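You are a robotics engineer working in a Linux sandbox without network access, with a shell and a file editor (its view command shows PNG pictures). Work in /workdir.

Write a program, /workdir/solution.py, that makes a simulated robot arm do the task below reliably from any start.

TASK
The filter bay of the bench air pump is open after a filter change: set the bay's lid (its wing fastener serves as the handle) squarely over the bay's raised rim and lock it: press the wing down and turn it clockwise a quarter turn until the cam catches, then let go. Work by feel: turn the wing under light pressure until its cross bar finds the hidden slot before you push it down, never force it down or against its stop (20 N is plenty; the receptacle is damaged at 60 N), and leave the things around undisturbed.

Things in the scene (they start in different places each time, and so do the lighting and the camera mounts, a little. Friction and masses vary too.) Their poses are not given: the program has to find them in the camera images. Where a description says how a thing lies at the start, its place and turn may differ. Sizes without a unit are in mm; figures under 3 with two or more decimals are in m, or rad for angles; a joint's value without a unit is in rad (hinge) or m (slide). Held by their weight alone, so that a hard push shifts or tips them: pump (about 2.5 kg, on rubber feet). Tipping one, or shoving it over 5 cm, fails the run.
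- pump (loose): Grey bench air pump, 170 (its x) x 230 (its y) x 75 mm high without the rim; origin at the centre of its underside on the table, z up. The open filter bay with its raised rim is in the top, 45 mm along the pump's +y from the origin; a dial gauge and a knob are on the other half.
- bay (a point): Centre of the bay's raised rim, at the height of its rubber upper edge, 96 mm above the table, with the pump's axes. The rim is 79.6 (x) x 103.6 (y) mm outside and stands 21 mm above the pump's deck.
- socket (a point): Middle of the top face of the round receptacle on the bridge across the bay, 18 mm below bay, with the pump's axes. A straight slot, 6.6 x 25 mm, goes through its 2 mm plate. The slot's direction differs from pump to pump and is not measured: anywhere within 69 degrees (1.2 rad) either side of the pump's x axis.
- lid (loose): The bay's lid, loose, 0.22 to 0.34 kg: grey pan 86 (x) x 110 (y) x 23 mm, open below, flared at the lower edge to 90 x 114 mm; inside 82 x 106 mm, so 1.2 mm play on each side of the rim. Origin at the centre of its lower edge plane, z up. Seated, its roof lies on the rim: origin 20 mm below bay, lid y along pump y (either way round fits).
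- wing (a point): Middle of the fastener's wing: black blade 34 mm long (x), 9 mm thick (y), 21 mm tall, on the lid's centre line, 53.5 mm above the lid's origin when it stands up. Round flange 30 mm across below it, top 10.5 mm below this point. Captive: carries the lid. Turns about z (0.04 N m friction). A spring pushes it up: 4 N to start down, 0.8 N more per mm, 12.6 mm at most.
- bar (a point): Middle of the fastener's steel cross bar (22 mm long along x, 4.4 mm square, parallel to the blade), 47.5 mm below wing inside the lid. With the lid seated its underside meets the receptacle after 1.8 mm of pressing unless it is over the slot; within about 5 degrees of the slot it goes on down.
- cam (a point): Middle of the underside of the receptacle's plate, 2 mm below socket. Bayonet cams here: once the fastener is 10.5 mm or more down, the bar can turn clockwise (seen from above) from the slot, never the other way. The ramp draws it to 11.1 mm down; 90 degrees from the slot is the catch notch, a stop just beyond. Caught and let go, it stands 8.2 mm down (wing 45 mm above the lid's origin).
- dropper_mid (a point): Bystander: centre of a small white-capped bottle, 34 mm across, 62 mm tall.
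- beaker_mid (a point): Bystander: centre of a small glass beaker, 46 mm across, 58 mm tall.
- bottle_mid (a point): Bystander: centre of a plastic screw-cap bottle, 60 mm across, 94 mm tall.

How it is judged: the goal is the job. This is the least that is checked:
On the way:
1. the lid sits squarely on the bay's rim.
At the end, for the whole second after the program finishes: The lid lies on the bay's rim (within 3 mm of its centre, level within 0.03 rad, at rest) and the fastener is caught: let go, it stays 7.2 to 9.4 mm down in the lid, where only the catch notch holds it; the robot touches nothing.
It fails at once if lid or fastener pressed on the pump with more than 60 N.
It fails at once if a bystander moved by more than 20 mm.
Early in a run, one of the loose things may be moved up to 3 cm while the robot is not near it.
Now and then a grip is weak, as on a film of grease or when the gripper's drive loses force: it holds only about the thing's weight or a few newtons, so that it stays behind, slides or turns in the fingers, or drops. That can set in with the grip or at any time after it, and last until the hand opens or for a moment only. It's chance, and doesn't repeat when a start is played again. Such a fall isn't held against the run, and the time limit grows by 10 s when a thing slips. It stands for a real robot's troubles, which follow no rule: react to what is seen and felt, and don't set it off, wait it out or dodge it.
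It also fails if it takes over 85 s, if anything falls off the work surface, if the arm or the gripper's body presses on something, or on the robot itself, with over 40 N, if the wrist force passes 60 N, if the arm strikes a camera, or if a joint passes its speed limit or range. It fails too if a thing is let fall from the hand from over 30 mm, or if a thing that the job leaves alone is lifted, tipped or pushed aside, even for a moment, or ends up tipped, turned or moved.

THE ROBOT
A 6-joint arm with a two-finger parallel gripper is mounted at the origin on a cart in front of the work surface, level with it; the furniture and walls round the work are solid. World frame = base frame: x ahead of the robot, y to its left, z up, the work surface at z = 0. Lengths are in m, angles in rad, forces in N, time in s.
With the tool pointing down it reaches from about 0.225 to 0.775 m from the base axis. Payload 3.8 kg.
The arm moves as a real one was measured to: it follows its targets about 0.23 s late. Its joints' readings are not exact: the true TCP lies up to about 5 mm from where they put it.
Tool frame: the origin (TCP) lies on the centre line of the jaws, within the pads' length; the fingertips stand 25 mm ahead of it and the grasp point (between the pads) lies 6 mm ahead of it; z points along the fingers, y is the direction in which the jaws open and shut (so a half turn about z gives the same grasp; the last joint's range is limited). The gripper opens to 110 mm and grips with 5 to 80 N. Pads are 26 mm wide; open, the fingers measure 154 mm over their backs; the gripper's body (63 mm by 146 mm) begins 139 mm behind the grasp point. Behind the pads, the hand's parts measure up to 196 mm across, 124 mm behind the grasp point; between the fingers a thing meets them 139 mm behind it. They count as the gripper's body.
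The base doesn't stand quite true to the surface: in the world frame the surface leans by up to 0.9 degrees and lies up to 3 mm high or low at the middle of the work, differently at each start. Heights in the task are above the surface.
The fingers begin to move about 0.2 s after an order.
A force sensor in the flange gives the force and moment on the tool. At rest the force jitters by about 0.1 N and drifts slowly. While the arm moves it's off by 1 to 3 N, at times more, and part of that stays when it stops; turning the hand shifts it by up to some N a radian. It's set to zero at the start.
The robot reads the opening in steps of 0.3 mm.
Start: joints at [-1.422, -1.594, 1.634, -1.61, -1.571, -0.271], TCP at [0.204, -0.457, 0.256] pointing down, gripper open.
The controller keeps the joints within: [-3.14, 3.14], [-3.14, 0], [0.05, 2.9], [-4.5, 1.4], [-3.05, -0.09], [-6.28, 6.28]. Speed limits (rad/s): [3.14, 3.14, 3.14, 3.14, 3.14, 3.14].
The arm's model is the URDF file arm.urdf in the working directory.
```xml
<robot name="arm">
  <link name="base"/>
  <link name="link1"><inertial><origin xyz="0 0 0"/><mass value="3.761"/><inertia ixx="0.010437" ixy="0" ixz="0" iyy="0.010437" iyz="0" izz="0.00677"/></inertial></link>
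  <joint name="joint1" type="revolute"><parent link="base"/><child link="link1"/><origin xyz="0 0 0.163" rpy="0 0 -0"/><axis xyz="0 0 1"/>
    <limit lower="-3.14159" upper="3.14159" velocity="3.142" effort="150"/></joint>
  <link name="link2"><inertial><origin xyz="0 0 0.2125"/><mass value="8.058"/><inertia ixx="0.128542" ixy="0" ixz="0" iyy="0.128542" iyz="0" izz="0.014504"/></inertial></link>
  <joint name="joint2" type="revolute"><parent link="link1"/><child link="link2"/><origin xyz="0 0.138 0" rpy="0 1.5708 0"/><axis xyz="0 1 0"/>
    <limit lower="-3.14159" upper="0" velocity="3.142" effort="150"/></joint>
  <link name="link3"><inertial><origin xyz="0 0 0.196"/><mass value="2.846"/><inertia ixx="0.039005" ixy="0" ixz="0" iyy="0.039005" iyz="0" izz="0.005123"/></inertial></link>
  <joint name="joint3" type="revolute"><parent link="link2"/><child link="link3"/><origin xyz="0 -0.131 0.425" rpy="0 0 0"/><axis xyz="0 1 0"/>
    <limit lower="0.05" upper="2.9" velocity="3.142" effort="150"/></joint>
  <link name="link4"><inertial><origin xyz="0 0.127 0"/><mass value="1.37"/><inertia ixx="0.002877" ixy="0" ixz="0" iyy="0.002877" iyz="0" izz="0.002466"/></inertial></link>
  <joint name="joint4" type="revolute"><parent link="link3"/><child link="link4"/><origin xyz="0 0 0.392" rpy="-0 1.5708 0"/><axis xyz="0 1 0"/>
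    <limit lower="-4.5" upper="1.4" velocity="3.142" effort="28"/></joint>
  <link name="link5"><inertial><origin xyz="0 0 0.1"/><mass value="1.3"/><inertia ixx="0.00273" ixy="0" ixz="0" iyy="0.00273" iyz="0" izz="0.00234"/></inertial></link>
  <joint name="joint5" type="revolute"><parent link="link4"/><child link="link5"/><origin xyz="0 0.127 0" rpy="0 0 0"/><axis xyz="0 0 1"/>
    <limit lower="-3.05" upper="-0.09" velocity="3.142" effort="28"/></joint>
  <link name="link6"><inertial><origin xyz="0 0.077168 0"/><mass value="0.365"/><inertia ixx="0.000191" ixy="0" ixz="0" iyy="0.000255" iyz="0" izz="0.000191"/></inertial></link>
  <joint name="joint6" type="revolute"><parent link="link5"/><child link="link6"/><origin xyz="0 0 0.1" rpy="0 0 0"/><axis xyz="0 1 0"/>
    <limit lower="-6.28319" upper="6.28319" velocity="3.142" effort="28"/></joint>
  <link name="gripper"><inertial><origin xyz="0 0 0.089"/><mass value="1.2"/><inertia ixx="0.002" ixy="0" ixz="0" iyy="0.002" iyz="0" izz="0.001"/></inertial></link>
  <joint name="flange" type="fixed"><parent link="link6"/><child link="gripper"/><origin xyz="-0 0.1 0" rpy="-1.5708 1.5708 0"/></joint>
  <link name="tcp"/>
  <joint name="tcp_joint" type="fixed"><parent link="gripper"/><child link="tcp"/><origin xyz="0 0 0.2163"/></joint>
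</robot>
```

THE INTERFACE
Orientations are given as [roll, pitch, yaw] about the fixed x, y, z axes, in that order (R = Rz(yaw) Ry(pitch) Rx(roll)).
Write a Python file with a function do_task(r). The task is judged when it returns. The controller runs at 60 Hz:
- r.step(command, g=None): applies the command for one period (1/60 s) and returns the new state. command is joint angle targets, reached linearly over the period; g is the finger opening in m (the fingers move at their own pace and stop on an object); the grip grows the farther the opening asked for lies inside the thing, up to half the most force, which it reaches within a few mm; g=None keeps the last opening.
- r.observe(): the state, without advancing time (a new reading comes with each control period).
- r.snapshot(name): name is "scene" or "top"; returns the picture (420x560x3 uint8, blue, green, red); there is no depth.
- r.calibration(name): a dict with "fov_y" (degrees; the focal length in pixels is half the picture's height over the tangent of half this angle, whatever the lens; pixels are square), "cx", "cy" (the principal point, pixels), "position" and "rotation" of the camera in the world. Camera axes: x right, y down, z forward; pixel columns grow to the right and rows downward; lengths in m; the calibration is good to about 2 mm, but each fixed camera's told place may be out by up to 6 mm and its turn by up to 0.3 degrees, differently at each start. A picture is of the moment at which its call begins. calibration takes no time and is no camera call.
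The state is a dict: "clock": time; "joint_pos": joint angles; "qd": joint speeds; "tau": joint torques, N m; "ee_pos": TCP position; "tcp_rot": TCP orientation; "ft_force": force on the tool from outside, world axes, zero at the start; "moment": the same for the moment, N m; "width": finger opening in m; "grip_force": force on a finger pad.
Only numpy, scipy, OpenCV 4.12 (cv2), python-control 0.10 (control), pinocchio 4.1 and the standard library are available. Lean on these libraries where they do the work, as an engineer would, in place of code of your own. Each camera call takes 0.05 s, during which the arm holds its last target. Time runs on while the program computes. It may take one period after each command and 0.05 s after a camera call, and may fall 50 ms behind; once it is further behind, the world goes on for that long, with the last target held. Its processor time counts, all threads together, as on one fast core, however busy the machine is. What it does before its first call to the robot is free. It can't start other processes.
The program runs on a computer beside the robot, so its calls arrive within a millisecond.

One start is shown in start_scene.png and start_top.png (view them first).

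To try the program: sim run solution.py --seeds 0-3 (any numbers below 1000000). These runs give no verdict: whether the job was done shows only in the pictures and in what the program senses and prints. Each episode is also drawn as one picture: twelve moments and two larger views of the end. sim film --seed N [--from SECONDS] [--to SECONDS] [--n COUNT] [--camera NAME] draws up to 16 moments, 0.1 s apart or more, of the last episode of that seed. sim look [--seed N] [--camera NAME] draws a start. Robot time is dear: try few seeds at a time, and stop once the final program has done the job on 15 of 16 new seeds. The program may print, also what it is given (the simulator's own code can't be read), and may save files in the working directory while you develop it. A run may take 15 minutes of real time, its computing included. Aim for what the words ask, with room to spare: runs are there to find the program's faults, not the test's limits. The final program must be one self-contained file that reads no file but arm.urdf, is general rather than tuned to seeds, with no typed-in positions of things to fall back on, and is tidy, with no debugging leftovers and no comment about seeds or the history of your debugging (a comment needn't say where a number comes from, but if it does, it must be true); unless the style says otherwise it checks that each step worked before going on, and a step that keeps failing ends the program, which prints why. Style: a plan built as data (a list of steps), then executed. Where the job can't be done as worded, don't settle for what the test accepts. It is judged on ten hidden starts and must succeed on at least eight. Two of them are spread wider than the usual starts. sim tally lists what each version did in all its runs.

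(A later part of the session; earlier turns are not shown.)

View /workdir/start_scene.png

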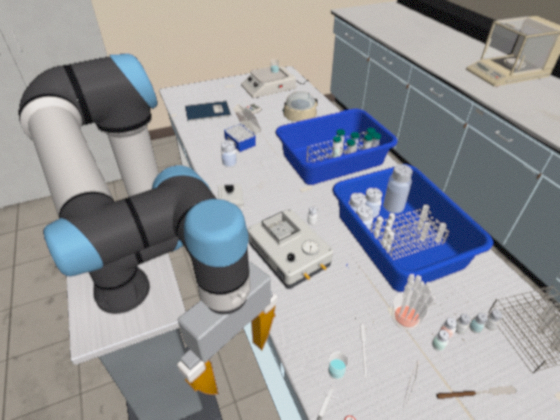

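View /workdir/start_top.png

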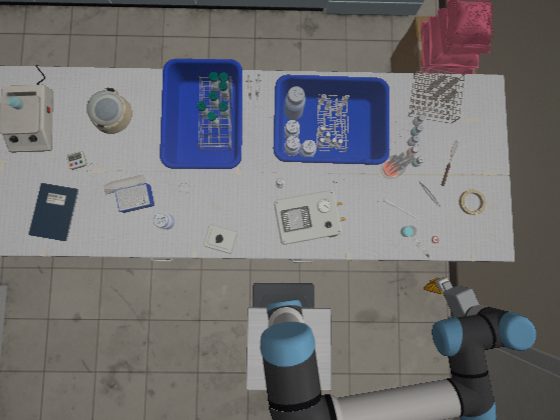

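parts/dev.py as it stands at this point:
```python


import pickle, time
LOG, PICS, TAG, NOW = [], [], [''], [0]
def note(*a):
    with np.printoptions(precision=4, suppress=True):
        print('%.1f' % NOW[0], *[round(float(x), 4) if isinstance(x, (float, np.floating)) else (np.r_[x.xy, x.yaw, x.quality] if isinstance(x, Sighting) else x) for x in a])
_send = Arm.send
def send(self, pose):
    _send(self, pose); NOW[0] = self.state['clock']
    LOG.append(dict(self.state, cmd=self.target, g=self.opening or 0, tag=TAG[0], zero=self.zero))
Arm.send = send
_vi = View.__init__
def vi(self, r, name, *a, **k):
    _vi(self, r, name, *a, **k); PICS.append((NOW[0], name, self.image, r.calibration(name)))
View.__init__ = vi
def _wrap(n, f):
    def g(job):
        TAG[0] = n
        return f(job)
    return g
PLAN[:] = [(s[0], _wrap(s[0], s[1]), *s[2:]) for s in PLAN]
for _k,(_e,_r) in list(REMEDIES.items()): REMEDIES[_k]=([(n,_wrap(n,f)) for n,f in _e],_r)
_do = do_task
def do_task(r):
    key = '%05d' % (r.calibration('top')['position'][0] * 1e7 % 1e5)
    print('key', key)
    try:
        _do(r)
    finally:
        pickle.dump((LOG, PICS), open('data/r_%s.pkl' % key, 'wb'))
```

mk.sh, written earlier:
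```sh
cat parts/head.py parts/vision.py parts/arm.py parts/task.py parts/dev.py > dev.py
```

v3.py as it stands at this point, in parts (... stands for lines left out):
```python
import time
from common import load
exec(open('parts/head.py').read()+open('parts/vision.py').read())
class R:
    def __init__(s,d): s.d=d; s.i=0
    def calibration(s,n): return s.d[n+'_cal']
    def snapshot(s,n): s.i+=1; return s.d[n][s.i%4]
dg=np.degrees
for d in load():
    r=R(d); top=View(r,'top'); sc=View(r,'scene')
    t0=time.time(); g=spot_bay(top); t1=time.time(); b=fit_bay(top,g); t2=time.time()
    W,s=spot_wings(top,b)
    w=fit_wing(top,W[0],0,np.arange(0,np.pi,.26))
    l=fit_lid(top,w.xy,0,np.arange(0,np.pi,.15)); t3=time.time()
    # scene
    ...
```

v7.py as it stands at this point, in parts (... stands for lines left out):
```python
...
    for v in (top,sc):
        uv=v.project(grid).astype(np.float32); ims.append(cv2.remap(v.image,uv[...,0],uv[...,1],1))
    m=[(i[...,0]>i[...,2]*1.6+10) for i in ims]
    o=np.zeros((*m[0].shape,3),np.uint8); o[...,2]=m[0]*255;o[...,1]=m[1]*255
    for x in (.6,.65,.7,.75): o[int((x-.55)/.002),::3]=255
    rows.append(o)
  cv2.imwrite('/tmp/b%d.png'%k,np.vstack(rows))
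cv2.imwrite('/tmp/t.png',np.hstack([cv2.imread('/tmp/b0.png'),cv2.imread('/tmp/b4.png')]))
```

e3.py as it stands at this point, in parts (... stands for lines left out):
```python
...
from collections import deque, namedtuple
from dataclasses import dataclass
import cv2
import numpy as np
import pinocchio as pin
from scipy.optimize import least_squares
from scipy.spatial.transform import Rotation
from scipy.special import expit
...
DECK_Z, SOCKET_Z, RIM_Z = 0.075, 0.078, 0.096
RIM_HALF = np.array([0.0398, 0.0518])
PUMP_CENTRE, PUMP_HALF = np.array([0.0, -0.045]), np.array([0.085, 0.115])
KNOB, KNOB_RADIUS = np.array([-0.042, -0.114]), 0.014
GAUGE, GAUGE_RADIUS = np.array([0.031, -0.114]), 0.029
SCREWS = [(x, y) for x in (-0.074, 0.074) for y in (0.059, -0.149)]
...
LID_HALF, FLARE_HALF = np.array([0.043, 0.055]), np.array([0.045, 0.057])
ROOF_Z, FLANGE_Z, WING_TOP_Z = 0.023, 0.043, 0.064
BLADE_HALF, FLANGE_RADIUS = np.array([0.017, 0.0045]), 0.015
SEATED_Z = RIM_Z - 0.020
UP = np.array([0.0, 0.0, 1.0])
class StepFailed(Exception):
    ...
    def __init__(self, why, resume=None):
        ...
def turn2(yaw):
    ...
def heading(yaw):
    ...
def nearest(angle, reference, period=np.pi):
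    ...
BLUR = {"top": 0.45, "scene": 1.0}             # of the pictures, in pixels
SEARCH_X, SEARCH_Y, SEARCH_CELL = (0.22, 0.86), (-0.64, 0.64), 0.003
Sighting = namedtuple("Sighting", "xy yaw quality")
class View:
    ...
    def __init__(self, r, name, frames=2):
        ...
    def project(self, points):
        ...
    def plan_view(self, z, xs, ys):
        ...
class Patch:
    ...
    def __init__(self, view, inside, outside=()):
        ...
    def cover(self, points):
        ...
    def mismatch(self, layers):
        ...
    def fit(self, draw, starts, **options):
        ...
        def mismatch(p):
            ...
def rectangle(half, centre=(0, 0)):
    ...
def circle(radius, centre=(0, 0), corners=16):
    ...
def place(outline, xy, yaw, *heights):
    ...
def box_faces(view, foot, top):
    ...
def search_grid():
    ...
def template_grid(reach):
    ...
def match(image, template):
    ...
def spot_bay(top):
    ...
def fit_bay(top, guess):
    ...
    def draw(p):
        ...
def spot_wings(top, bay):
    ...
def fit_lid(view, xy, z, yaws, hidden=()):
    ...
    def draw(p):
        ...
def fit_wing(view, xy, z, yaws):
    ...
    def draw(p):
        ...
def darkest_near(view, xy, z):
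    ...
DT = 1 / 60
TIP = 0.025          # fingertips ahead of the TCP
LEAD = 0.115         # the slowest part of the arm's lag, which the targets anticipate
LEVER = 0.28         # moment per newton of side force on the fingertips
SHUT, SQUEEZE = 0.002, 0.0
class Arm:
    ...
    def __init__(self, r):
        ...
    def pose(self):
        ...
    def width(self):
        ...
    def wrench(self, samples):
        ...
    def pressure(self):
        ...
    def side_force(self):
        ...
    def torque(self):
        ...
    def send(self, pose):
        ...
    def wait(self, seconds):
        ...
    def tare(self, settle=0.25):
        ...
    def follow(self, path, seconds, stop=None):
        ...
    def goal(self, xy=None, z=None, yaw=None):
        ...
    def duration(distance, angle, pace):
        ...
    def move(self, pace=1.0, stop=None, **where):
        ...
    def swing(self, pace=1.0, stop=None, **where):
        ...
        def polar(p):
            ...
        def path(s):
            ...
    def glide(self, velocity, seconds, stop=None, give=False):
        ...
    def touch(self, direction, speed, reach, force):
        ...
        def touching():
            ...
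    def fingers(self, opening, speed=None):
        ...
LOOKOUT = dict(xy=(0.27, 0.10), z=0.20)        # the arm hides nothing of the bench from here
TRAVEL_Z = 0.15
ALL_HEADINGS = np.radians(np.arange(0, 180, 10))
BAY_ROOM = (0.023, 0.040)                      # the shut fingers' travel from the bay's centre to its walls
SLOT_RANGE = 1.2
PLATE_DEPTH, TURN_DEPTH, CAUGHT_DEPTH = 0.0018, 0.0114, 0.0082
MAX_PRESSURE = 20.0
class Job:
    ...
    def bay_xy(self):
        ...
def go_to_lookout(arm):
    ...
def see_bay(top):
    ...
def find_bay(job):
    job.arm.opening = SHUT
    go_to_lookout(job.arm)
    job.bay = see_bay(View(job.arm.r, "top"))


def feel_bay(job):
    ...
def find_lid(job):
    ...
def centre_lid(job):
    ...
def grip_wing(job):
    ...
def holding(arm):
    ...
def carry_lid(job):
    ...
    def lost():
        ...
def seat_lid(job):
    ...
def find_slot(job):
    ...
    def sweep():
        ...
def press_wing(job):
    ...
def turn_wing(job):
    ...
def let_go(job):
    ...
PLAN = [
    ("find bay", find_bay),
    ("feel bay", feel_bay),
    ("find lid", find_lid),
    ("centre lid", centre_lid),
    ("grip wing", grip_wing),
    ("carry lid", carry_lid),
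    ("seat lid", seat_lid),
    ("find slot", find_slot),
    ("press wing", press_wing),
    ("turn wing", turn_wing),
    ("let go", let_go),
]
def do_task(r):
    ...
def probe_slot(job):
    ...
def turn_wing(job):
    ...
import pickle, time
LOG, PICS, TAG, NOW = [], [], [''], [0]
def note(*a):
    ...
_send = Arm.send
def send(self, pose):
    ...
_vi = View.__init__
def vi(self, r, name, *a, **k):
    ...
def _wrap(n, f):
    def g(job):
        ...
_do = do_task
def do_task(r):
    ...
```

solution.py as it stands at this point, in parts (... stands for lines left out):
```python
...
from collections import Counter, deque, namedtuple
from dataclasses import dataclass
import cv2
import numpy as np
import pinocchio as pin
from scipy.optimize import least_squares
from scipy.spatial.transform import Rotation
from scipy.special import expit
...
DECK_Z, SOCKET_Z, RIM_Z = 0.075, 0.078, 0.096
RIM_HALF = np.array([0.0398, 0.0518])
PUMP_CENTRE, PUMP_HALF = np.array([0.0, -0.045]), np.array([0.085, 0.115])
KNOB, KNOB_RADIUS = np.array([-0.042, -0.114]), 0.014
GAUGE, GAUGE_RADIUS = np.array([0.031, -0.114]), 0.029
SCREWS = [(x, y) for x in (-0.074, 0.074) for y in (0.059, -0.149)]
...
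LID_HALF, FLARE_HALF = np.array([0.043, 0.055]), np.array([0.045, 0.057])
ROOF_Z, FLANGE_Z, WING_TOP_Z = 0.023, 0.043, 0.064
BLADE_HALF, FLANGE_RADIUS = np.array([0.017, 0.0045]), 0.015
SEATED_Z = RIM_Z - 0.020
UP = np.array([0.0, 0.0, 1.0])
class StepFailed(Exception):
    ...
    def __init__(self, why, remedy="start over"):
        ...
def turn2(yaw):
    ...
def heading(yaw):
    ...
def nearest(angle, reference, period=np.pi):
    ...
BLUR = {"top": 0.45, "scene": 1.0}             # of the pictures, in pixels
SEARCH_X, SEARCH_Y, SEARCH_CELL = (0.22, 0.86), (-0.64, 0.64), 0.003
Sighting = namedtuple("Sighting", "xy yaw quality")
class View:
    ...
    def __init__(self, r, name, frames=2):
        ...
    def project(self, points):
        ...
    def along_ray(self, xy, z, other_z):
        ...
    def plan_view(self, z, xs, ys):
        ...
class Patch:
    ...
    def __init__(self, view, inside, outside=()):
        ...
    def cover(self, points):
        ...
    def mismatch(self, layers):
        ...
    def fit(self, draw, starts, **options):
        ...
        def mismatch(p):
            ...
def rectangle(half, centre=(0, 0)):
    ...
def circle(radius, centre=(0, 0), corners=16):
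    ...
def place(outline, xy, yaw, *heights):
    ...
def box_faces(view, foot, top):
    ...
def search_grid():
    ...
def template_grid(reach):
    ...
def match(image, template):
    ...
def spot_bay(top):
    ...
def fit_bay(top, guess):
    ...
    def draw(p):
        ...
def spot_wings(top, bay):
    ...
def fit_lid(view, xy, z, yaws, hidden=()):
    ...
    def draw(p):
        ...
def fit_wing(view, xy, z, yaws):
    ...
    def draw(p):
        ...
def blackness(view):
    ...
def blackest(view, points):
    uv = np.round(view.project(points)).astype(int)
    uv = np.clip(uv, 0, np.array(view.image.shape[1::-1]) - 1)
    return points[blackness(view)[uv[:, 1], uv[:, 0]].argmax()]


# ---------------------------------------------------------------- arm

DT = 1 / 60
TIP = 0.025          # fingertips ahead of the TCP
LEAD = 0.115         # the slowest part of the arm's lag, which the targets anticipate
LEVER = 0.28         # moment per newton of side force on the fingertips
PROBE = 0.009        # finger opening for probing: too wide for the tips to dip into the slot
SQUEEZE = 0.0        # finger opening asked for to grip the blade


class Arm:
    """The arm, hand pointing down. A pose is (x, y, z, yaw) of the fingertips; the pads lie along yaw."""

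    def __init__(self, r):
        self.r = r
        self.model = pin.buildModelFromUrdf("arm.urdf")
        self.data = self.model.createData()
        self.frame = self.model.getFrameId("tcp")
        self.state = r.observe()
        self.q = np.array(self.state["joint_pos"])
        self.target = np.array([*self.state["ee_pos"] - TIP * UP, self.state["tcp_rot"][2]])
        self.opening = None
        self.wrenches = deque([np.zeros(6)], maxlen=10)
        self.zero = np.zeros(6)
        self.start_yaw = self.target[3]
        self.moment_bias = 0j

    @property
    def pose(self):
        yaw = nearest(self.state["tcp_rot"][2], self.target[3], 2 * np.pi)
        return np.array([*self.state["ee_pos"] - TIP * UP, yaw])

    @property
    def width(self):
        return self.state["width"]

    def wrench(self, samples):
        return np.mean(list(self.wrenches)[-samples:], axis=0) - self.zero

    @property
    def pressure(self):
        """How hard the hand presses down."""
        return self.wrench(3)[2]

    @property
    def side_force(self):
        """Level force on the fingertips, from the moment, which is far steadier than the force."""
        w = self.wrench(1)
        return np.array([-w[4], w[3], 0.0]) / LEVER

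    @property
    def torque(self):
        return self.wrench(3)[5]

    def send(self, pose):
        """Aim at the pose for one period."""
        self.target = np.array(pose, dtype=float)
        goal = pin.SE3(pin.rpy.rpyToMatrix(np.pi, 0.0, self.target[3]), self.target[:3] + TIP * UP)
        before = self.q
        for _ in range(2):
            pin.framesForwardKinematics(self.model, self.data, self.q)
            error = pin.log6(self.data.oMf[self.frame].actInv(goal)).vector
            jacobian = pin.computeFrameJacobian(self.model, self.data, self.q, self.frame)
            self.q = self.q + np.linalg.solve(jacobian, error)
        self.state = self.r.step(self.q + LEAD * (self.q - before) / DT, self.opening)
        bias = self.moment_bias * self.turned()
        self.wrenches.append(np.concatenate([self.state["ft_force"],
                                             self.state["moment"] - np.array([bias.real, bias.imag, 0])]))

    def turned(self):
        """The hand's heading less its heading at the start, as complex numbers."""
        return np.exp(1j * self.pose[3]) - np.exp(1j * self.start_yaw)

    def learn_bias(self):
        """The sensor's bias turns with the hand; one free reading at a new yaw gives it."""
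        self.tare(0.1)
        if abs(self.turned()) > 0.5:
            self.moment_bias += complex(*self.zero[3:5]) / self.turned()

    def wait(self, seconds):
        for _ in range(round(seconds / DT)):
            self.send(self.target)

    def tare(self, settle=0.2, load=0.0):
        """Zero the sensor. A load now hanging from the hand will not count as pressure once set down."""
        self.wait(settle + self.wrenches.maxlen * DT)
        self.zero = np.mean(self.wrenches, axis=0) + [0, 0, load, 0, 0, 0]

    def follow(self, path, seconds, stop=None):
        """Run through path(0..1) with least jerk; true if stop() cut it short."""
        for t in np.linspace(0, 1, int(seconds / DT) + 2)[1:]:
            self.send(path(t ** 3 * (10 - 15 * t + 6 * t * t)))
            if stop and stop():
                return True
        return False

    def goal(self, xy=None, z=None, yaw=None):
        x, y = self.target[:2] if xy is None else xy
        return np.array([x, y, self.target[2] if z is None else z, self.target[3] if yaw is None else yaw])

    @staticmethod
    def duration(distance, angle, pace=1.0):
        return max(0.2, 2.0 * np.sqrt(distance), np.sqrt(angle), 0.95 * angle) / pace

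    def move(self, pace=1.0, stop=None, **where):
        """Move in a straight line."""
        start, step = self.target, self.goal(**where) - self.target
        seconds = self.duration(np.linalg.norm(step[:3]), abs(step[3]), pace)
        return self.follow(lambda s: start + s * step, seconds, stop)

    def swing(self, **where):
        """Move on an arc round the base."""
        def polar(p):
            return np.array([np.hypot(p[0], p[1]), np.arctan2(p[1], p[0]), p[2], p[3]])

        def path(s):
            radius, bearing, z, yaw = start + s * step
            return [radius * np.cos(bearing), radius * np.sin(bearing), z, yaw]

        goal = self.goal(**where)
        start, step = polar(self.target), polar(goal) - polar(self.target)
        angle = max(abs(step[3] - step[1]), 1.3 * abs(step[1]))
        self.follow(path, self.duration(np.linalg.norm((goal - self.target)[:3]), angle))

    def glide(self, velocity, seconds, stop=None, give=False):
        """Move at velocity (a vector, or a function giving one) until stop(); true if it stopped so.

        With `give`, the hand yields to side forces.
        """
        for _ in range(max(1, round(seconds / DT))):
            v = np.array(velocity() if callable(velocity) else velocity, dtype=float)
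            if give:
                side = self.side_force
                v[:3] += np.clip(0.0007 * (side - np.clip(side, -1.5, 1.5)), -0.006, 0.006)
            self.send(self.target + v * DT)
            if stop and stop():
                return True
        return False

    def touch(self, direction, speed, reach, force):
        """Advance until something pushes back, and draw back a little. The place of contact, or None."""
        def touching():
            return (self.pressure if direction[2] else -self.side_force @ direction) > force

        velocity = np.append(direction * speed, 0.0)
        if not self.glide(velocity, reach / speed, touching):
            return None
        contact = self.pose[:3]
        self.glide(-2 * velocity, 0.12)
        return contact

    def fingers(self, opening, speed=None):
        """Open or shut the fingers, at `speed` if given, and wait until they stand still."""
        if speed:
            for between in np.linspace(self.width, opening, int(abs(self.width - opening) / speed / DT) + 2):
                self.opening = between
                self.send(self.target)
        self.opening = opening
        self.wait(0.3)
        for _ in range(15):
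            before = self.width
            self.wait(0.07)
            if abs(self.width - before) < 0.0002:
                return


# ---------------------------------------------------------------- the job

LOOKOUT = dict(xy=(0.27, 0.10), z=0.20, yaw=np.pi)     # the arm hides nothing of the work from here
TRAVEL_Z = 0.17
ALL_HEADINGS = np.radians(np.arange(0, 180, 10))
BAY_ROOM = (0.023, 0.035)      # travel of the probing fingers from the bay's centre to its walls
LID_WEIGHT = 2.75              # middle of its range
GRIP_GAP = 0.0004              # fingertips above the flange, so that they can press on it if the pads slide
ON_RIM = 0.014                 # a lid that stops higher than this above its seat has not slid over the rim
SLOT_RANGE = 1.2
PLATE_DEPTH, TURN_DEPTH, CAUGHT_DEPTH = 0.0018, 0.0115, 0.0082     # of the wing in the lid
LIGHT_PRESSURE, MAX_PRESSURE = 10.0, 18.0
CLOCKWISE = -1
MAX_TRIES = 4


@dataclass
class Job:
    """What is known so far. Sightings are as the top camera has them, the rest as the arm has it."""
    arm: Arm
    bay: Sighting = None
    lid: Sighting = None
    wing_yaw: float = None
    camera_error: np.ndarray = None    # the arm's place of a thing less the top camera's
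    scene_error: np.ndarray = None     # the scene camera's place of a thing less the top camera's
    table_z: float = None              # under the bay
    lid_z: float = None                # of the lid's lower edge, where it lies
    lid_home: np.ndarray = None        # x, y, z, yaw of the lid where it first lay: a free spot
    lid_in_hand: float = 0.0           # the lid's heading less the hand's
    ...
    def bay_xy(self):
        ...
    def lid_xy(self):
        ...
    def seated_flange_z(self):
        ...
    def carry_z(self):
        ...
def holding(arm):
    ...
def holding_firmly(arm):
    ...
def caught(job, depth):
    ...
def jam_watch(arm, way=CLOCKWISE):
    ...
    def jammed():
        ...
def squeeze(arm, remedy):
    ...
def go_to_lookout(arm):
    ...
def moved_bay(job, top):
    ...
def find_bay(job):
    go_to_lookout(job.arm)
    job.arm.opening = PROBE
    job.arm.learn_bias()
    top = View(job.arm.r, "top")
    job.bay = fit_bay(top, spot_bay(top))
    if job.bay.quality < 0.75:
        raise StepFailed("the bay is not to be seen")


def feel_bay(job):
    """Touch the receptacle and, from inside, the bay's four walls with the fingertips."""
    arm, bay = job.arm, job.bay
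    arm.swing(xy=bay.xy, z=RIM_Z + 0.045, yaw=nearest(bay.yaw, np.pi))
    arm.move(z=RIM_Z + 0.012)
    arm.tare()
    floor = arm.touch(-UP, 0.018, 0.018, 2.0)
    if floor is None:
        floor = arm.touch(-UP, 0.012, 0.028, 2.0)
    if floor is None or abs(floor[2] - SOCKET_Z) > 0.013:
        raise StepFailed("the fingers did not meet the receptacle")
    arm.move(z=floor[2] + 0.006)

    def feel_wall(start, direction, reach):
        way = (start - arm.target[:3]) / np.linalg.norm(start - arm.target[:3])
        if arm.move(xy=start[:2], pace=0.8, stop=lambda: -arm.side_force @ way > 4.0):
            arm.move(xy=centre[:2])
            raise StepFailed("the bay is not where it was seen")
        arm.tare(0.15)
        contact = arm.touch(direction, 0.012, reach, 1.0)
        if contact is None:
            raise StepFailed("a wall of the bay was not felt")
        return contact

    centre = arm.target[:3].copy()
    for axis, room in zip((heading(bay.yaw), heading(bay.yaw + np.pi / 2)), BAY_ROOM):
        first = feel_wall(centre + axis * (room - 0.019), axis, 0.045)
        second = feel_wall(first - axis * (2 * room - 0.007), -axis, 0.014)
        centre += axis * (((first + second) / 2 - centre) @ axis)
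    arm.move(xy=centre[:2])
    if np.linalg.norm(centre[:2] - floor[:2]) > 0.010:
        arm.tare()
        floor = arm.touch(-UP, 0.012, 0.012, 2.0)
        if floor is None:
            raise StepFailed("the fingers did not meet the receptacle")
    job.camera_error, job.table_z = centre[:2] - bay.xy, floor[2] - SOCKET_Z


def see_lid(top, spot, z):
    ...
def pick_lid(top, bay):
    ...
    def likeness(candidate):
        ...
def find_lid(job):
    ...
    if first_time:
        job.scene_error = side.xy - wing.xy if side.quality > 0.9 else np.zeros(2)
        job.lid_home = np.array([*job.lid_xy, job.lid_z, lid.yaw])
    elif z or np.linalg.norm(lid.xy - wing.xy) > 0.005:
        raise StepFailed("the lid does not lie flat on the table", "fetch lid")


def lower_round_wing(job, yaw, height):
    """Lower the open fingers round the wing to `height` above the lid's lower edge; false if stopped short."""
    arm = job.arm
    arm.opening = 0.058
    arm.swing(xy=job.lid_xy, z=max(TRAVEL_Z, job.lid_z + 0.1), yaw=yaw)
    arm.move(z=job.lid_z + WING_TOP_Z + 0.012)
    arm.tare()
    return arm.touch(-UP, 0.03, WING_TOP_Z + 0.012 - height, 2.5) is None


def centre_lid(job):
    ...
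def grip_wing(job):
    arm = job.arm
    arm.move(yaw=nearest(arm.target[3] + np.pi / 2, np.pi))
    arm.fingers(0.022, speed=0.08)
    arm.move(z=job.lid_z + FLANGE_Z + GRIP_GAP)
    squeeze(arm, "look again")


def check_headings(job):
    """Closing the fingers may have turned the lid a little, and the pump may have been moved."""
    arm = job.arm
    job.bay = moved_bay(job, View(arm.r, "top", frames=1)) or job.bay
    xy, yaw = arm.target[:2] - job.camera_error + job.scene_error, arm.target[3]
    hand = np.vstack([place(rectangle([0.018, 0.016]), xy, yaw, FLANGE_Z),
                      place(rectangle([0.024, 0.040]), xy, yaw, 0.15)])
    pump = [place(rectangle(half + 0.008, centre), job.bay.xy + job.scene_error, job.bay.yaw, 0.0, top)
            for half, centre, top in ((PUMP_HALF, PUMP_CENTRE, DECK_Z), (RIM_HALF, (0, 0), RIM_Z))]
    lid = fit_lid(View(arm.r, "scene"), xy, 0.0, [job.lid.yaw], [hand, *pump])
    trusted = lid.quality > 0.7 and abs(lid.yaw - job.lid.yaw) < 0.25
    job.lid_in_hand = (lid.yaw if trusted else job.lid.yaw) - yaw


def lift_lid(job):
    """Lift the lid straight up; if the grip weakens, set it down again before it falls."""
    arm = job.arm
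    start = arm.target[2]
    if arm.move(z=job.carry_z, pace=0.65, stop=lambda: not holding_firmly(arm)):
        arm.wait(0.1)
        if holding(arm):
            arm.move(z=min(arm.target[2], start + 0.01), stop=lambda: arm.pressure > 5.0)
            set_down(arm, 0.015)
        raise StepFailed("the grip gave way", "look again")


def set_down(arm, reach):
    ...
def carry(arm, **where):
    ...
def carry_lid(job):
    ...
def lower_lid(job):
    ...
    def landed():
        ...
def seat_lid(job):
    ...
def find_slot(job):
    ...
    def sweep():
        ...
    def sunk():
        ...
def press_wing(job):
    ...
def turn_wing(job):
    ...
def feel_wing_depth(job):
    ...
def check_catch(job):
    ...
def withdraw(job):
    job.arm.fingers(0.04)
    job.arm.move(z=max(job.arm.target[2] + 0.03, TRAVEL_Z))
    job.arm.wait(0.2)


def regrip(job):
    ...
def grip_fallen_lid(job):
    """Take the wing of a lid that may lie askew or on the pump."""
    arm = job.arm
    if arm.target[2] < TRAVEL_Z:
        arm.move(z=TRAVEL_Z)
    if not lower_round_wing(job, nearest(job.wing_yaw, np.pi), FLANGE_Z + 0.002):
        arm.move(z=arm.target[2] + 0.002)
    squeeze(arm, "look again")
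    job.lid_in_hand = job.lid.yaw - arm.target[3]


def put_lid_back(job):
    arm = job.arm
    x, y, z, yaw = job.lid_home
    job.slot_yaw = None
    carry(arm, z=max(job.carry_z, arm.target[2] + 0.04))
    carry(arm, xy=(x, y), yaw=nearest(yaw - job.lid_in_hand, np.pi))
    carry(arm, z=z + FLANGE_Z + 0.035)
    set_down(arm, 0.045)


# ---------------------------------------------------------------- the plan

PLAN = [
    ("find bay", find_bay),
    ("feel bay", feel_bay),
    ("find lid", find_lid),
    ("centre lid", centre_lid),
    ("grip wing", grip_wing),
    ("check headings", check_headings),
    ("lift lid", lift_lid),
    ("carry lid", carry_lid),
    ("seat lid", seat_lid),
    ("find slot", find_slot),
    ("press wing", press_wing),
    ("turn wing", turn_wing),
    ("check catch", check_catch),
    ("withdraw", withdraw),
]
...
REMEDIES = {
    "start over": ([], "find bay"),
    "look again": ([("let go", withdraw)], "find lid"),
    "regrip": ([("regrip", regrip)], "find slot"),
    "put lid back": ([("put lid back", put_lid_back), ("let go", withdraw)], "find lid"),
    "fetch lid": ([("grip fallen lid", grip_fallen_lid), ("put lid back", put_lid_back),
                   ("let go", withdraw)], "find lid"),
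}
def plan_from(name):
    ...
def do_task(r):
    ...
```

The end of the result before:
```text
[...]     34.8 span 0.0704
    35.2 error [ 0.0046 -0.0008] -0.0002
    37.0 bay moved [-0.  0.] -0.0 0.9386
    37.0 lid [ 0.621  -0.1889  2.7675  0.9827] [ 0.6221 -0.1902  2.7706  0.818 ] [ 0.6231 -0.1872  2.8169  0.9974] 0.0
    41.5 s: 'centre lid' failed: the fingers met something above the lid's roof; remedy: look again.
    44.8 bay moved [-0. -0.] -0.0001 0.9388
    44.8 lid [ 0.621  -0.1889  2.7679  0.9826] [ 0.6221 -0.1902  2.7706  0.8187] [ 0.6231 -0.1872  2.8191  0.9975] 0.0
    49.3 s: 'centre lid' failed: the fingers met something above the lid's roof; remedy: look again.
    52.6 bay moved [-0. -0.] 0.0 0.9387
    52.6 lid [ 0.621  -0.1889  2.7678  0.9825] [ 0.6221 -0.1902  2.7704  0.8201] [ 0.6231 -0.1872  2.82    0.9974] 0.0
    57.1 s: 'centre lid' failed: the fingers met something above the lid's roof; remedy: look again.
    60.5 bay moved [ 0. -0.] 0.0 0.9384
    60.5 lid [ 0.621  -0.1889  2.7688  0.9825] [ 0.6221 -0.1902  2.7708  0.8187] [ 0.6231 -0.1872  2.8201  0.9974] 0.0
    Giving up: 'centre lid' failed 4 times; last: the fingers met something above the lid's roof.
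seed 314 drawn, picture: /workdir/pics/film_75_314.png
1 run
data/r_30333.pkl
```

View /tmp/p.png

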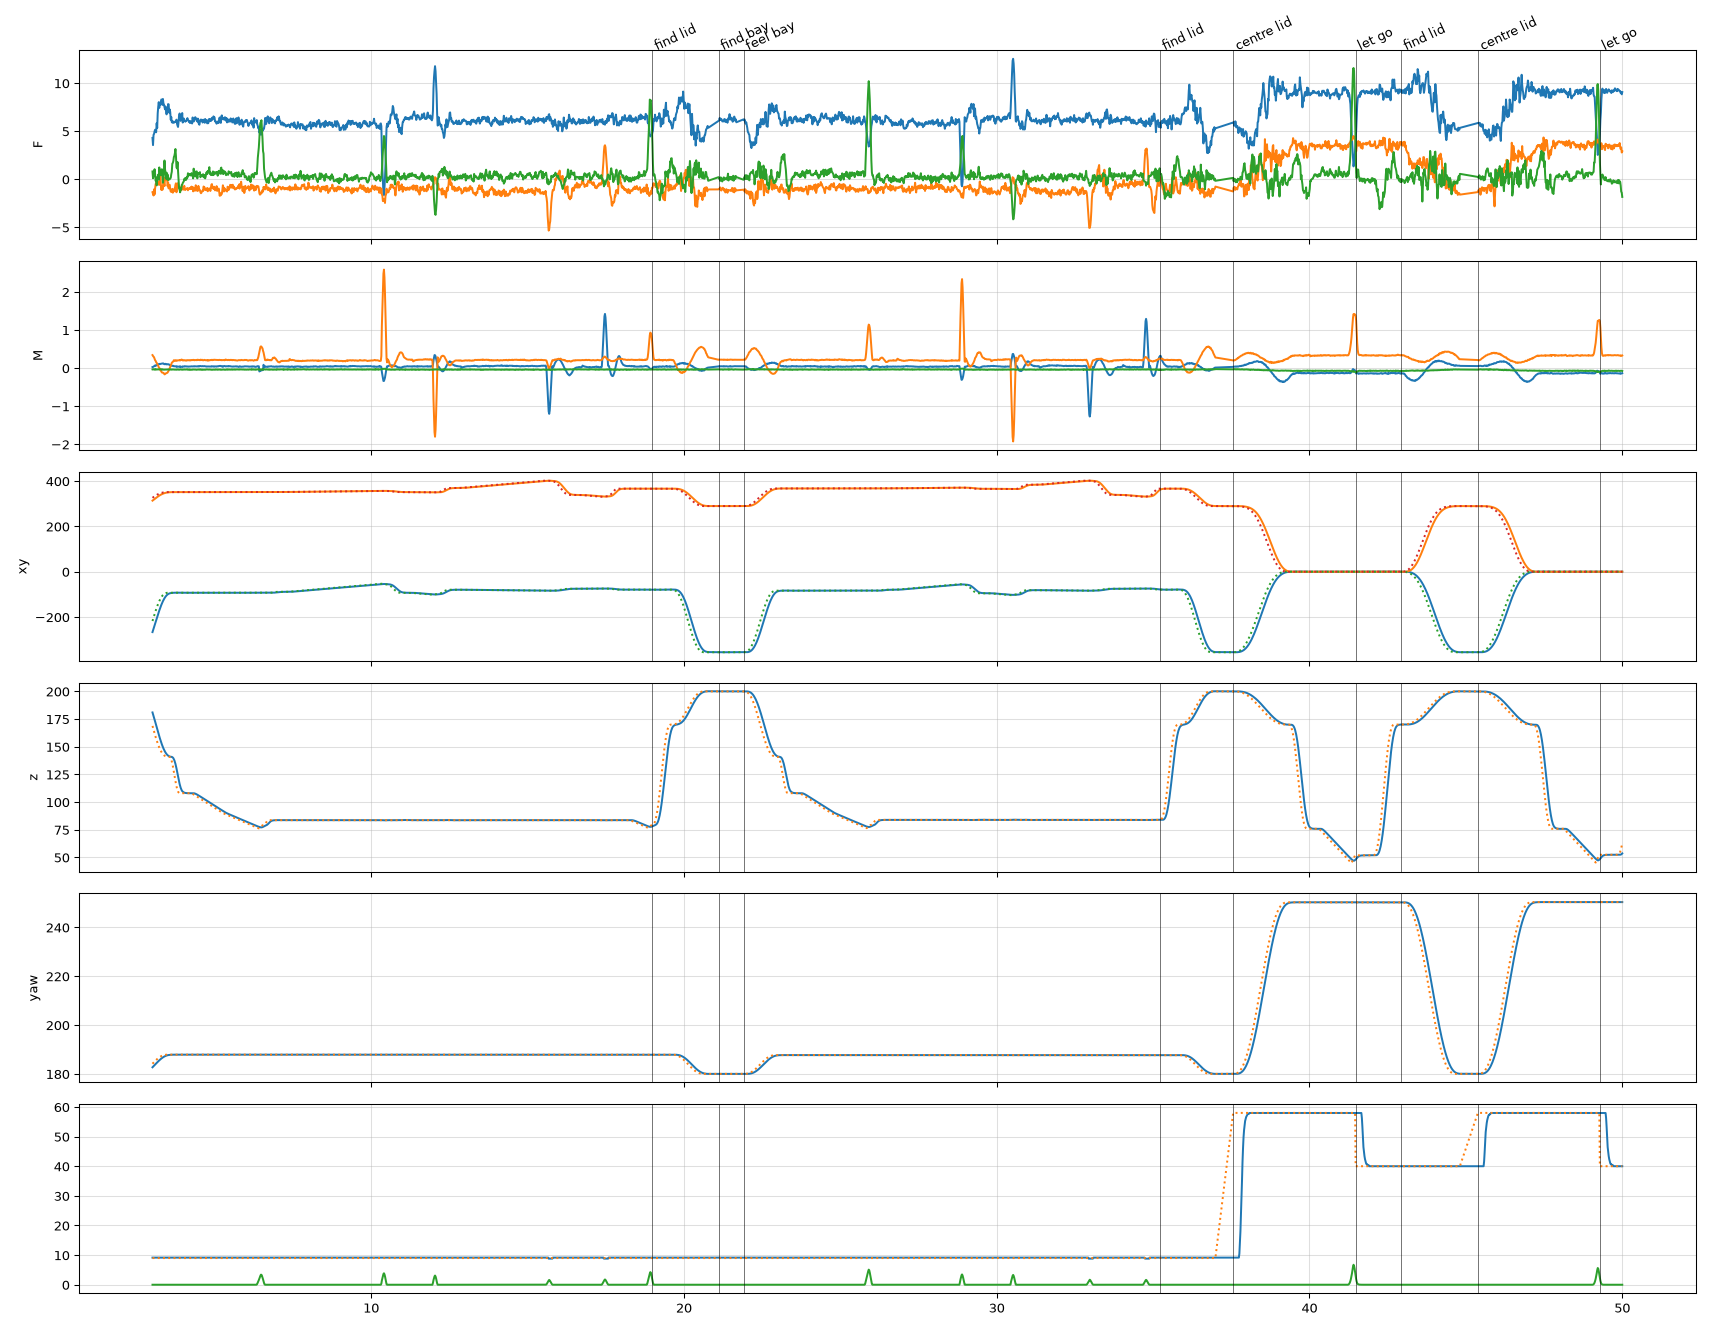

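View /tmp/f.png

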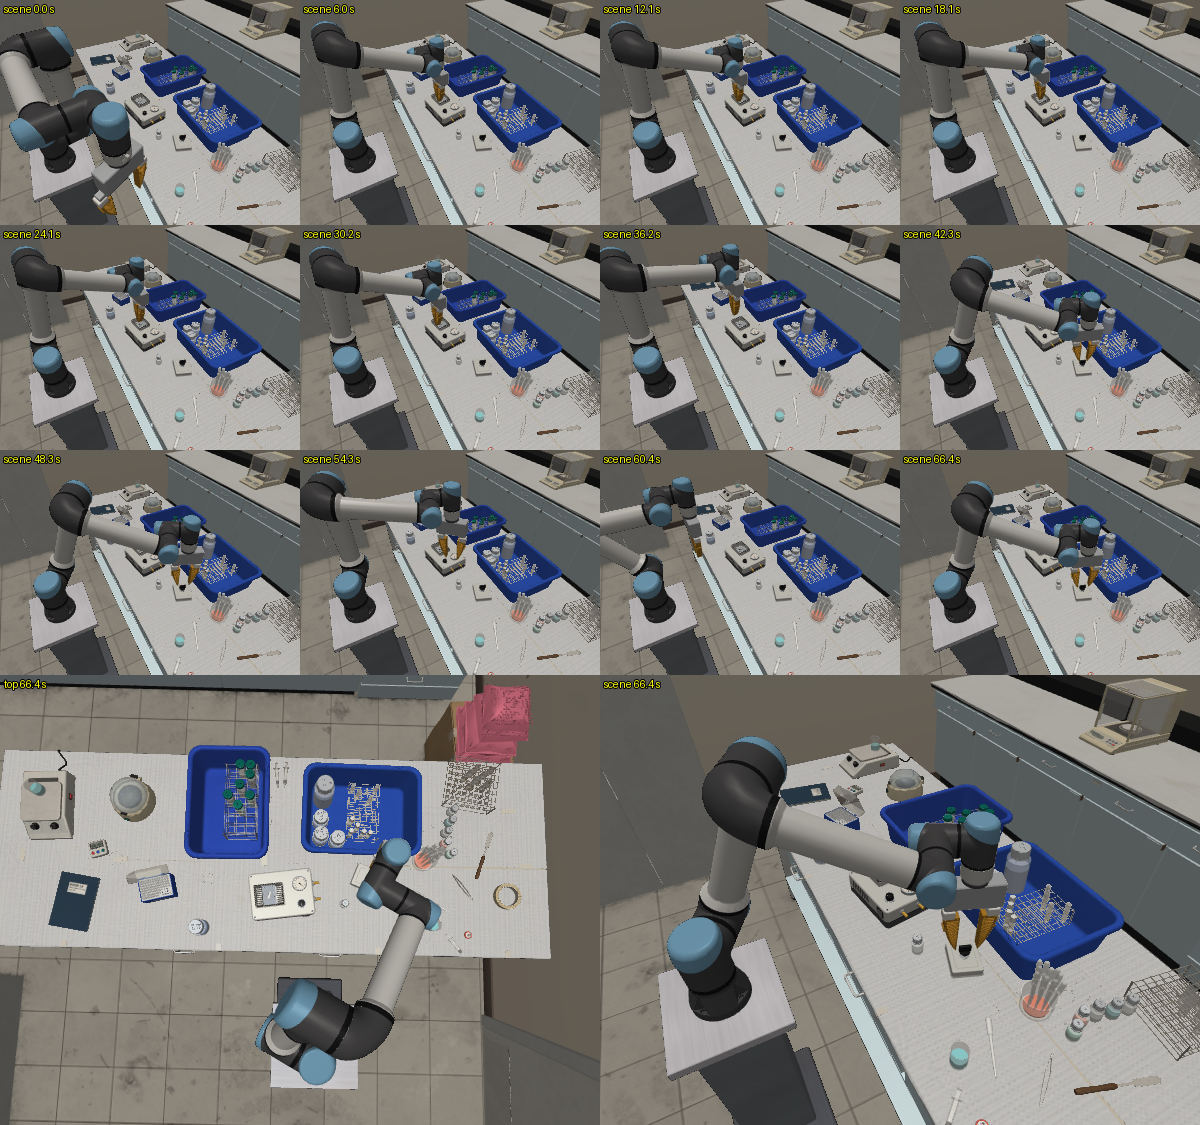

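```bash
cd /workdir; cat > v9.py <<'E'
exec(open('v3.py').read().split('for d in load')[0])
import pickle
L,P=pickle.load(open('data/r_30333.pkl','rb'))
t,n,im,cal=[p for p in P if p[1]=='top'][-1]
top=View(R({'top_cal':cal,'top':[im]*4}),'top')
xs=np.arange(.5,.8,.0005); ys=np.arange(-.35,0,.0005); O=[]
for z in (.023,.12):
    grid=np.stack(np.broadcast_arrays(xs[:,None]-.0046,ys[None,:]+.0008,z),-1); uv=top.project(grid).astype(np.float32)
    o=cv2.remap(im,uv[...,0],uv[...,1],cv2.INTER_CUBIC).clip(0,255).astype(np.uint8)
    for x in (.6,.65,.7,.75): o[int((x-.5)/.0005),::3]=255
    O.append(o)
cv2.imwrite('/tmp/t.png',np.hstack(O))
for l in L:
    if 41.15<l['clock']<41.5: print((l['ee_pos']-[0,0,.025]).round(4),(l['ft_force']-l['zero'][:3]).round(1),(l['moment']-[-.13,.33,-.07]).round(2),round(l['grip_force'],1))
E
python3 v9.py; sim film --seed 314 --from 41.2 --to 41.5 --n 2; cp $(ls -t pics/part*|head -1) /tmp/f.png
```

View /tmp/t.png

View /tmp/f.png

```text
[ 0.6256 -0.1897  0.0537] [ 0.4 -0.3 -0.1] [0.   0.01 0.  ] 0.0
[ 0.6256 -0.1897  0.0532] [ 0.3 -0.3 -0.1] [ 0.    0.01 -0.  ] 0.0
[ 0.6256 -0.1897  0.0527] [ 0.3 -0.   0.2] [-0.    0.   -0.01] 0.0
[ 0.6256 -0.1897  0.0522] [-0.1 -0.1  0.3] [-0.  0.  0.] 0.0
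[ 0.6256 -0.1897  0.0517] [ 0.2  0.2 -0.1] [-0.    0.01 -0.  ] 0.0
[ 0.6256 -0.1897  0.0512] [-0.4 -0.1  0.4] [0.   0.01 0.  ] 0.0
[ 0.6256 -0.1897  0.0507] [0.  0.2 0.1] [ 0.    0.04 -0.  ] 0.2
[ 0.6256 -0.1897  0.0502] [-0.2  0.3  0.9] [-0.    0.08 -0.01] 0.4
[ 0.6256 -0.1897  0.0497] [-0.8  0.4  1.3] [-0.01  0.13 -0.01] 0.8
[ 0.6256 -0.1897  0.0492] [-1.1  0.5  2.2] [-0.    0.23 -0.01] 1.3
[ 0.6256 -0.1898  0.0488] [-2.5  0.7  3.9] [ 0.01  0.33 -0.01] 2.0
[ 0.6257 -0.1898  0.0483] [-3.5  0.7  5.4] [ 0.03  0.47 -0.02] 2.8
[ 0.6257 -0.1898  0.0479] [-4.8  0.6  7.5] [ 0.05  0.64 -0.02] 3.8
[ 0.6257 -0.1899  0.0475] [-5.7  0.8  9.3] [ 0.08  0.82 -0.02] 4.9
[ 0.6258 -0.1899  0.0472] [-6.8  0.9 11. ] [ 0.1   1.   -0.01] 6.1
[ 0.6258 -0.19    0.047 ] [-7.6  1.1 11.2] [ 0.09  1.09 -0.03] 6.7
[ 0.6257 -0.19    0.047 ] [-7.2  0.8 10.9] [ 0.08  1.06 -0.02] 6.4
[ 0.6257 -0.1899  0.0472] [-6.9  1.   8.8] [ 0.08  1.09 -0.02] 5.5
[ 0.6256 -0.1899  0.0476] [-6.   0.8  6.2] [ 0.07  1.07 -0.03] 4.2
[ 0.6255 -0.1899  0.048 ] [-5.1  0.3  2.9] [ 0.02  1.04 -0.04] 3.0
[ 0.6255 -0.1898  0.0485] [-4.  -0.5  0.2] [-0.01  0.91 -0.04] 1.9
picture: /workdir/pics/part_1_314.png
```

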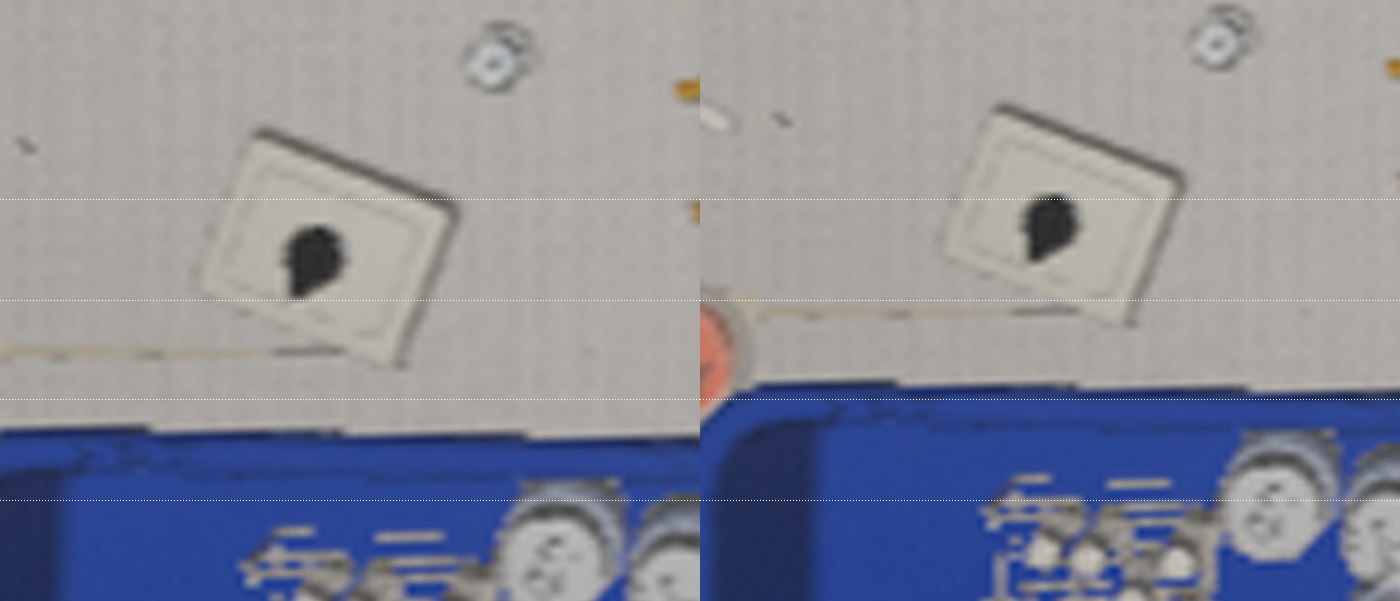

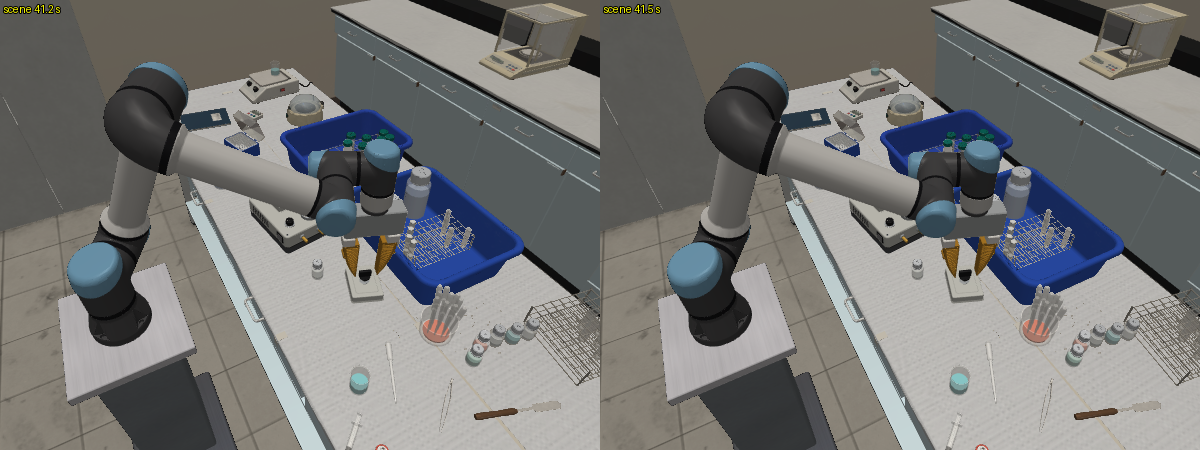

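```bash
cd /workdir; cp solution.py v_pinch.py; python3 - <<'E'
import re
s=open('parts/task.py').read()
a=s.index('def lower_round_wing'); b=s.index('def check_headings')
s=s[:a]+'''def lower_by_wing(job, xy, height):
    """Lower the pads, lined up with the blade, to `height` above the lid's lower edge; false if stopped short."""
    arm = job.arm
    arm.swing(xy=xy, z=max(TRAVEL_Z, job.lid_z + 0.1), yaw=nearest(job.wing_yaw, np.pi))
    arm.move(z=job.lid_z + WING_TOP_Z + 0.012)
    arm.tare()
    return arm.touch(-UP, 0.03, WING_TOP_Z + 0.012 - height, 2.5) is None


def feel_wing(job):
    """With shut fingers, which need the least room, feel the roof and then the blade's end nearer the base."""
    arm = job.arm
    along = heading(nearest(job.wing_yaw, np.arctan2(*job.lid_xy[::-1])))
    flush = BLADE_HALF[0] + PAD_HALF_WIDTH
    arm.opening = SHUT
    if not lower_by_wing(job, job.lid_xy - along[:2] * (flush + 0.010), ROOF_Z + 0.014):
        fallen = np.linalg.norm(job.lid_xy - job.lid_home[:2]) > 0.04
        raise StepFailed("the fingers met something above the lid's roof", "fetch lid" if fallen else "look again")
    roof = arm.touch(-UP, 0.012, 0.028, 2.0)
    if roof is None:
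        raise StepFailed("the lid's roof was not felt", "look again")
    note("roof", roof[2] - ROOF_Z - job.table_z)
    job.lid_z = roof[2] - ROOF_Z
    arm.move(z=job.lid_z + FLANGE_Z + 0.003)
    arm.tare()
    if not arm.glide(np.append(0.008 * along, 0), 0.022 / 0.008, lambda: -arm.side_force @ along > 0.3):
        raise StepFailed("the blade's end was not felt", "look again")
    arm.wait(0.3)                      # the lid slides along until the hand is at rest
    job.wing_xy = arm.pose[:2] + along[:2] * flush
    note("end", (job.wing_xy - job.lid_xy) @ along[:2], -arm.side_force @ along)
    arm.move(xy=arm.target[:2] - along[:2] * 0.003)


def grip_wing(job):
    """Slide the open fingers along the blade and close them, which centres it the other way too."""
    arm = job.arm
    arm.fingers(0.034)
    if arm.move(xy=job.wing_xy, pace=0.5, stop=lambda: np.linalg.norm(arm.side_force) > 3.0):
        raise StepFailed("the fingers met something beside the blade", "look again")
    arm.fingers(0.020, speed=0.06)
    arm.move(z=job.lid_z + FLANGE_Z + GRIP_GAP)
    squeeze(arm, "look again")


'''+s[b:]
s=s.replace('''    if not lower_round_wing(job, nearest(job.wing_yaw, np.pi), FLANGE_Z + 0.002):''','''    arm.opening = 0.05
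    if not lower_by_wing(job, job.lid_xy, FLANGE_Z + 0.002):''')
s=s.replace('("centre lid", centre_lid)','("feel wing", feel_wing)')
s=s.replace("    lid_in_hand: float = 0.0 ","    wing_xy: np.ndarray = None         # as felt\n    lid_in_hand: float = 0.0 ")
s=s.replace('''    """Lift the lid straight up; if the grip weakens, set it down again before it falls."""
    arm = job.arm
    start = arm.target[2]
    if arm.move(z=job.carry_z, pace=0.65,''','''    """Lift the lid, slanting a little towards the base to clear any rim behind it; set it down if the grip weakens."""
    arm = job.arm
    start = arm.target[2]
    nearer = arm.target[:2] * (1 - 0.015 / np.linalg.norm(arm.target[:2]))
    if arm.move(xy=nearer, z=job.carry_z, pace=0.65,''')
s=s.replace("    job.arm.fingers(0.04)","    job.arm.fingers(0.034)")
s=s.replace('''    arm.swing(xy=bay.xy, z=RIM_Z''','''    arm.opening = PROBE
    arm.swing(xy=bay.xy, z=RIM_Z''').replace("    job.arm.opening = PROBE\n","    job.arm.opening = SHUT\n")
s=s.replace("    job.arm.opening = SHUT\n","")
open('parts/task.py','w').write(s)
s=open('parts/arm.py').read()
s=s.replace("PROBE = 0.009        # finger opening for probing: too wide","PAD_HALF_WIDTH = 0.013\nSHUT = 0.001\nPROBE = 0.009        # finger opening for probing the bay: too wide")
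open('parts/arm.py','w').write(s)
E
sh mk.sh; cat parts/head.py parts/vision.py parts/arm.py parts/task.py > e4.py; cat >> e4.py <<'E'
def other_end(job):
    arm=job.arm; first=job.wing_xy.copy()
    along = -heading(nearest(job.wing_yaw, np.arctan2(*job.lid_xy[::-1])))
    z=arm.target[2]; arm.move(z=z+.03); arm.move(xy=first-along[:2]*.035); arm.move(z=z); arm.tare()
    arm.glide(np.append(0.003 * along, 0), 4, lambda: -arm.side_force @ along > 0.3)
    note('other end says', (arm.pose[:2]+along[:2]*.030-first)@along[:2]); arm.wait(.3)
    job.wing_xy=arm.pose[:2]+along[:2]*.030
    arm.move(xy=arm.target[:2] - along[:2] * 0.003)
PLAN.insert(4,('other',other_end))
E
cat parts/dev.py >> e4.py; sim run e4.py --seeds 202 | grep -v drawn; sim run dev.py --seeds 314,0,5
```

```text
seed 202: ran (60.18 s, 0.76 s of it while the program computed)
  peaks (forces smoothed over 0.04 s; joint_speed as a share of its limit): {'wrist_N': 12.84, 'joint_speed': 0.6}
  printed:
    key 57882
    5.3 s: 'feel bay' failed: the fingers did not meet the receptacle; remedy: start over.
    15.5 span 0.0462
    19.7 span 0.0704
    20.1 error [-0.0017 -0.0018] -0.001
    21.8 bay moved [-0.0001 -0.0001] -0.0004 0.945
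    21.8 lid [0.5178 0.2043 0.3774 0.9892] [0.5191 0.2058 0.0194 0.7825] [0.5083 0.1957 0.3125 0.9971] 0.0
    26.9 roof 0.0004
    29.5 end 0.0029 0.5867
    33.1 other end says 0.0001
    36.7 grip 0.0068 40.0297
    36.7 bay moved [-0.0225  0.0791] 0.1004 0.2376
    36.7 in hand [0.5108 0.1896 0.0114 0.984 ] -0.008 [ 0.0001 -0.0069]
    42.8 seat 0.0005 [-0.  0.]
    49.7 slot -0.3271 -0.0014 -0.0012
    51.6 down 0.0115 12.7795
    54.8 turned False 91.148
    57.6 flange 0.0078
    Let go, the wing stands 7.8 mm down.
    The lid is on the rim and its fastener has caught.
1 run
seed 314: ran (72.29 s, 0.91 s of it while the program computed)
  peaks (forces smoothed over 0.04 s; joint_speed as a share of its limit): {'wrist_N': 12.88, 'joint_speed': 0.61}
  printed:
    key 30333
    12.1 span 0.0461
    17.5 span 0.0702
    19.0 error [0.0138 0.0152] 0.0
    20.8 bay moved [0.0093 0.016 ] -0.003 0.9386
    20.8 s: 'find lid' failed: the pump has been moved; remedy: start over.
    30.6 span 0.046
    34.8 span 0.0704
    35.2 error [ 0.0046 -0.0008] -0.0002
    37.0 bay moved [-0.  0.] -0.0 0.9386
    37.0 lid [ 0.621  -0.1889  2.7675  0.9827] [ 0.6221 -0.1902  2.7706  0.818 ] [ 0.6231 -0.1872  2.8169  0.9974] 0.0
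    42.6 roof -0.001
    44.9 end 0.0002 0.6798
    48.2 grip 0.0068 40.3313
    48.2 bay moved [-0.  0.] -0.0 0.9386
    48.2 in hand [ 0.6262 -0.1838  2.7707  0.9531] 0.0001 [0.0029 0.0034]
    54.6 seat 0.0004 [-0.  0.]
    61.8 slot -0.2642 -0.0016 -0.0012
    63.7 down 0.0115 13.3302
    66.9 turned False 91.148
    69.7 flange 0.0078
    Let go, the wing stands 7.8 mm down.
    The lid is on the rim and its fastener has caught.
seed 0: ran (48.7 s, 0.62 s of it while the program computed)
  peaks (forces smoothed over 0.04 s; joint_speed as a share of its limit): {'wrist_N': 12.85, 'joint_speed': 0.67}
  printed:
    key 00257
    10.7 span 0.0461
    14.6 span 0.0704
    15.0 error [-0.0019 -0.0048] 0.0018
    16.9 bay moved [0. 0.] 0.0 0.9458
    16.9 lid [0.6048 0.3232 2.0655 0.9839] [0.6054 0.3244 1.7726 0.8756] [0.6051 0.3374 2.1363 0.9948] 0.0
    22.1 roof 0.004
    24.2 end -0.0006 0.79
    27.6 grip 0.0068 39.9951
    27.6 bay moved [ 0. -0.] 0.0 0.9457
    27.6 in hand [0.6051 0.3359 1.7572 0.9688] -0.0154 [ 0.0003 -0.0021]
    34.2 seat 0.0006 [-0.  0.]
    38.2 slot 0.8524 -0.0014 -0.0012
    40.2 down 0.0114 12.9024
    43.3 turned False 91.148
    46.2 flange 0.008
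    Let go, the wing stands 8.0 mm down.
    The lid is on the rim and its fastener has caught.
seed 5: ran (51.48 s, 0.64 s of it while the program computed)
  peaks (forces smoothed over 0.04 s; joint_speed as a share of its limit): {'wrist_N': 12.82, 'joint_speed': 0.59}
  printed:
    key 51088
    10.9 span 0.0461
    15.1 span 0.0704
    15.4 error [ 0.0034 -0.0024] 0.0024
    17.3 bay moved [-0.  0.] 0.0 0.9591
    17.3 lid [ 0.5885 -0.2193  2.068   0.9904] [ 0.5896 -0.2198  1.6702  0.9147] [ 0.5858 -0.2237  2.0387  0.9923] 0.0
    23.3 roof -0.0059
    25.9 end 0.0033 0.7737
    29.2 grip 0.0068 39.9964
    29.2 bay moved [ 0. -0.] 0.0001 0.9592
    29.2 in hand [ 0.5892 -0.2225  1.6579  0.9338] -0.0123 [0.0019 0.0041]
    36.0 seat 0.0008 [-0. -0.]
    41.0 slot 0.4669 -0.0015 -0.0012
    42.9 down 0.0114 12.4397
    46.1 turned False 91.148
    48.9 flange 0.008
    Let go, the wing stands 8.0 mm down.
    The lid is on the rim and its fastener has caught.
seed 0 drawn, picture: /workdir/pics/film_79_0.png
seed 5 drawn, picture: /workdir/pics/film_79_5.png
seed 314 drawn, picture: /workdir/pics/film_79_314.png
3 run
```

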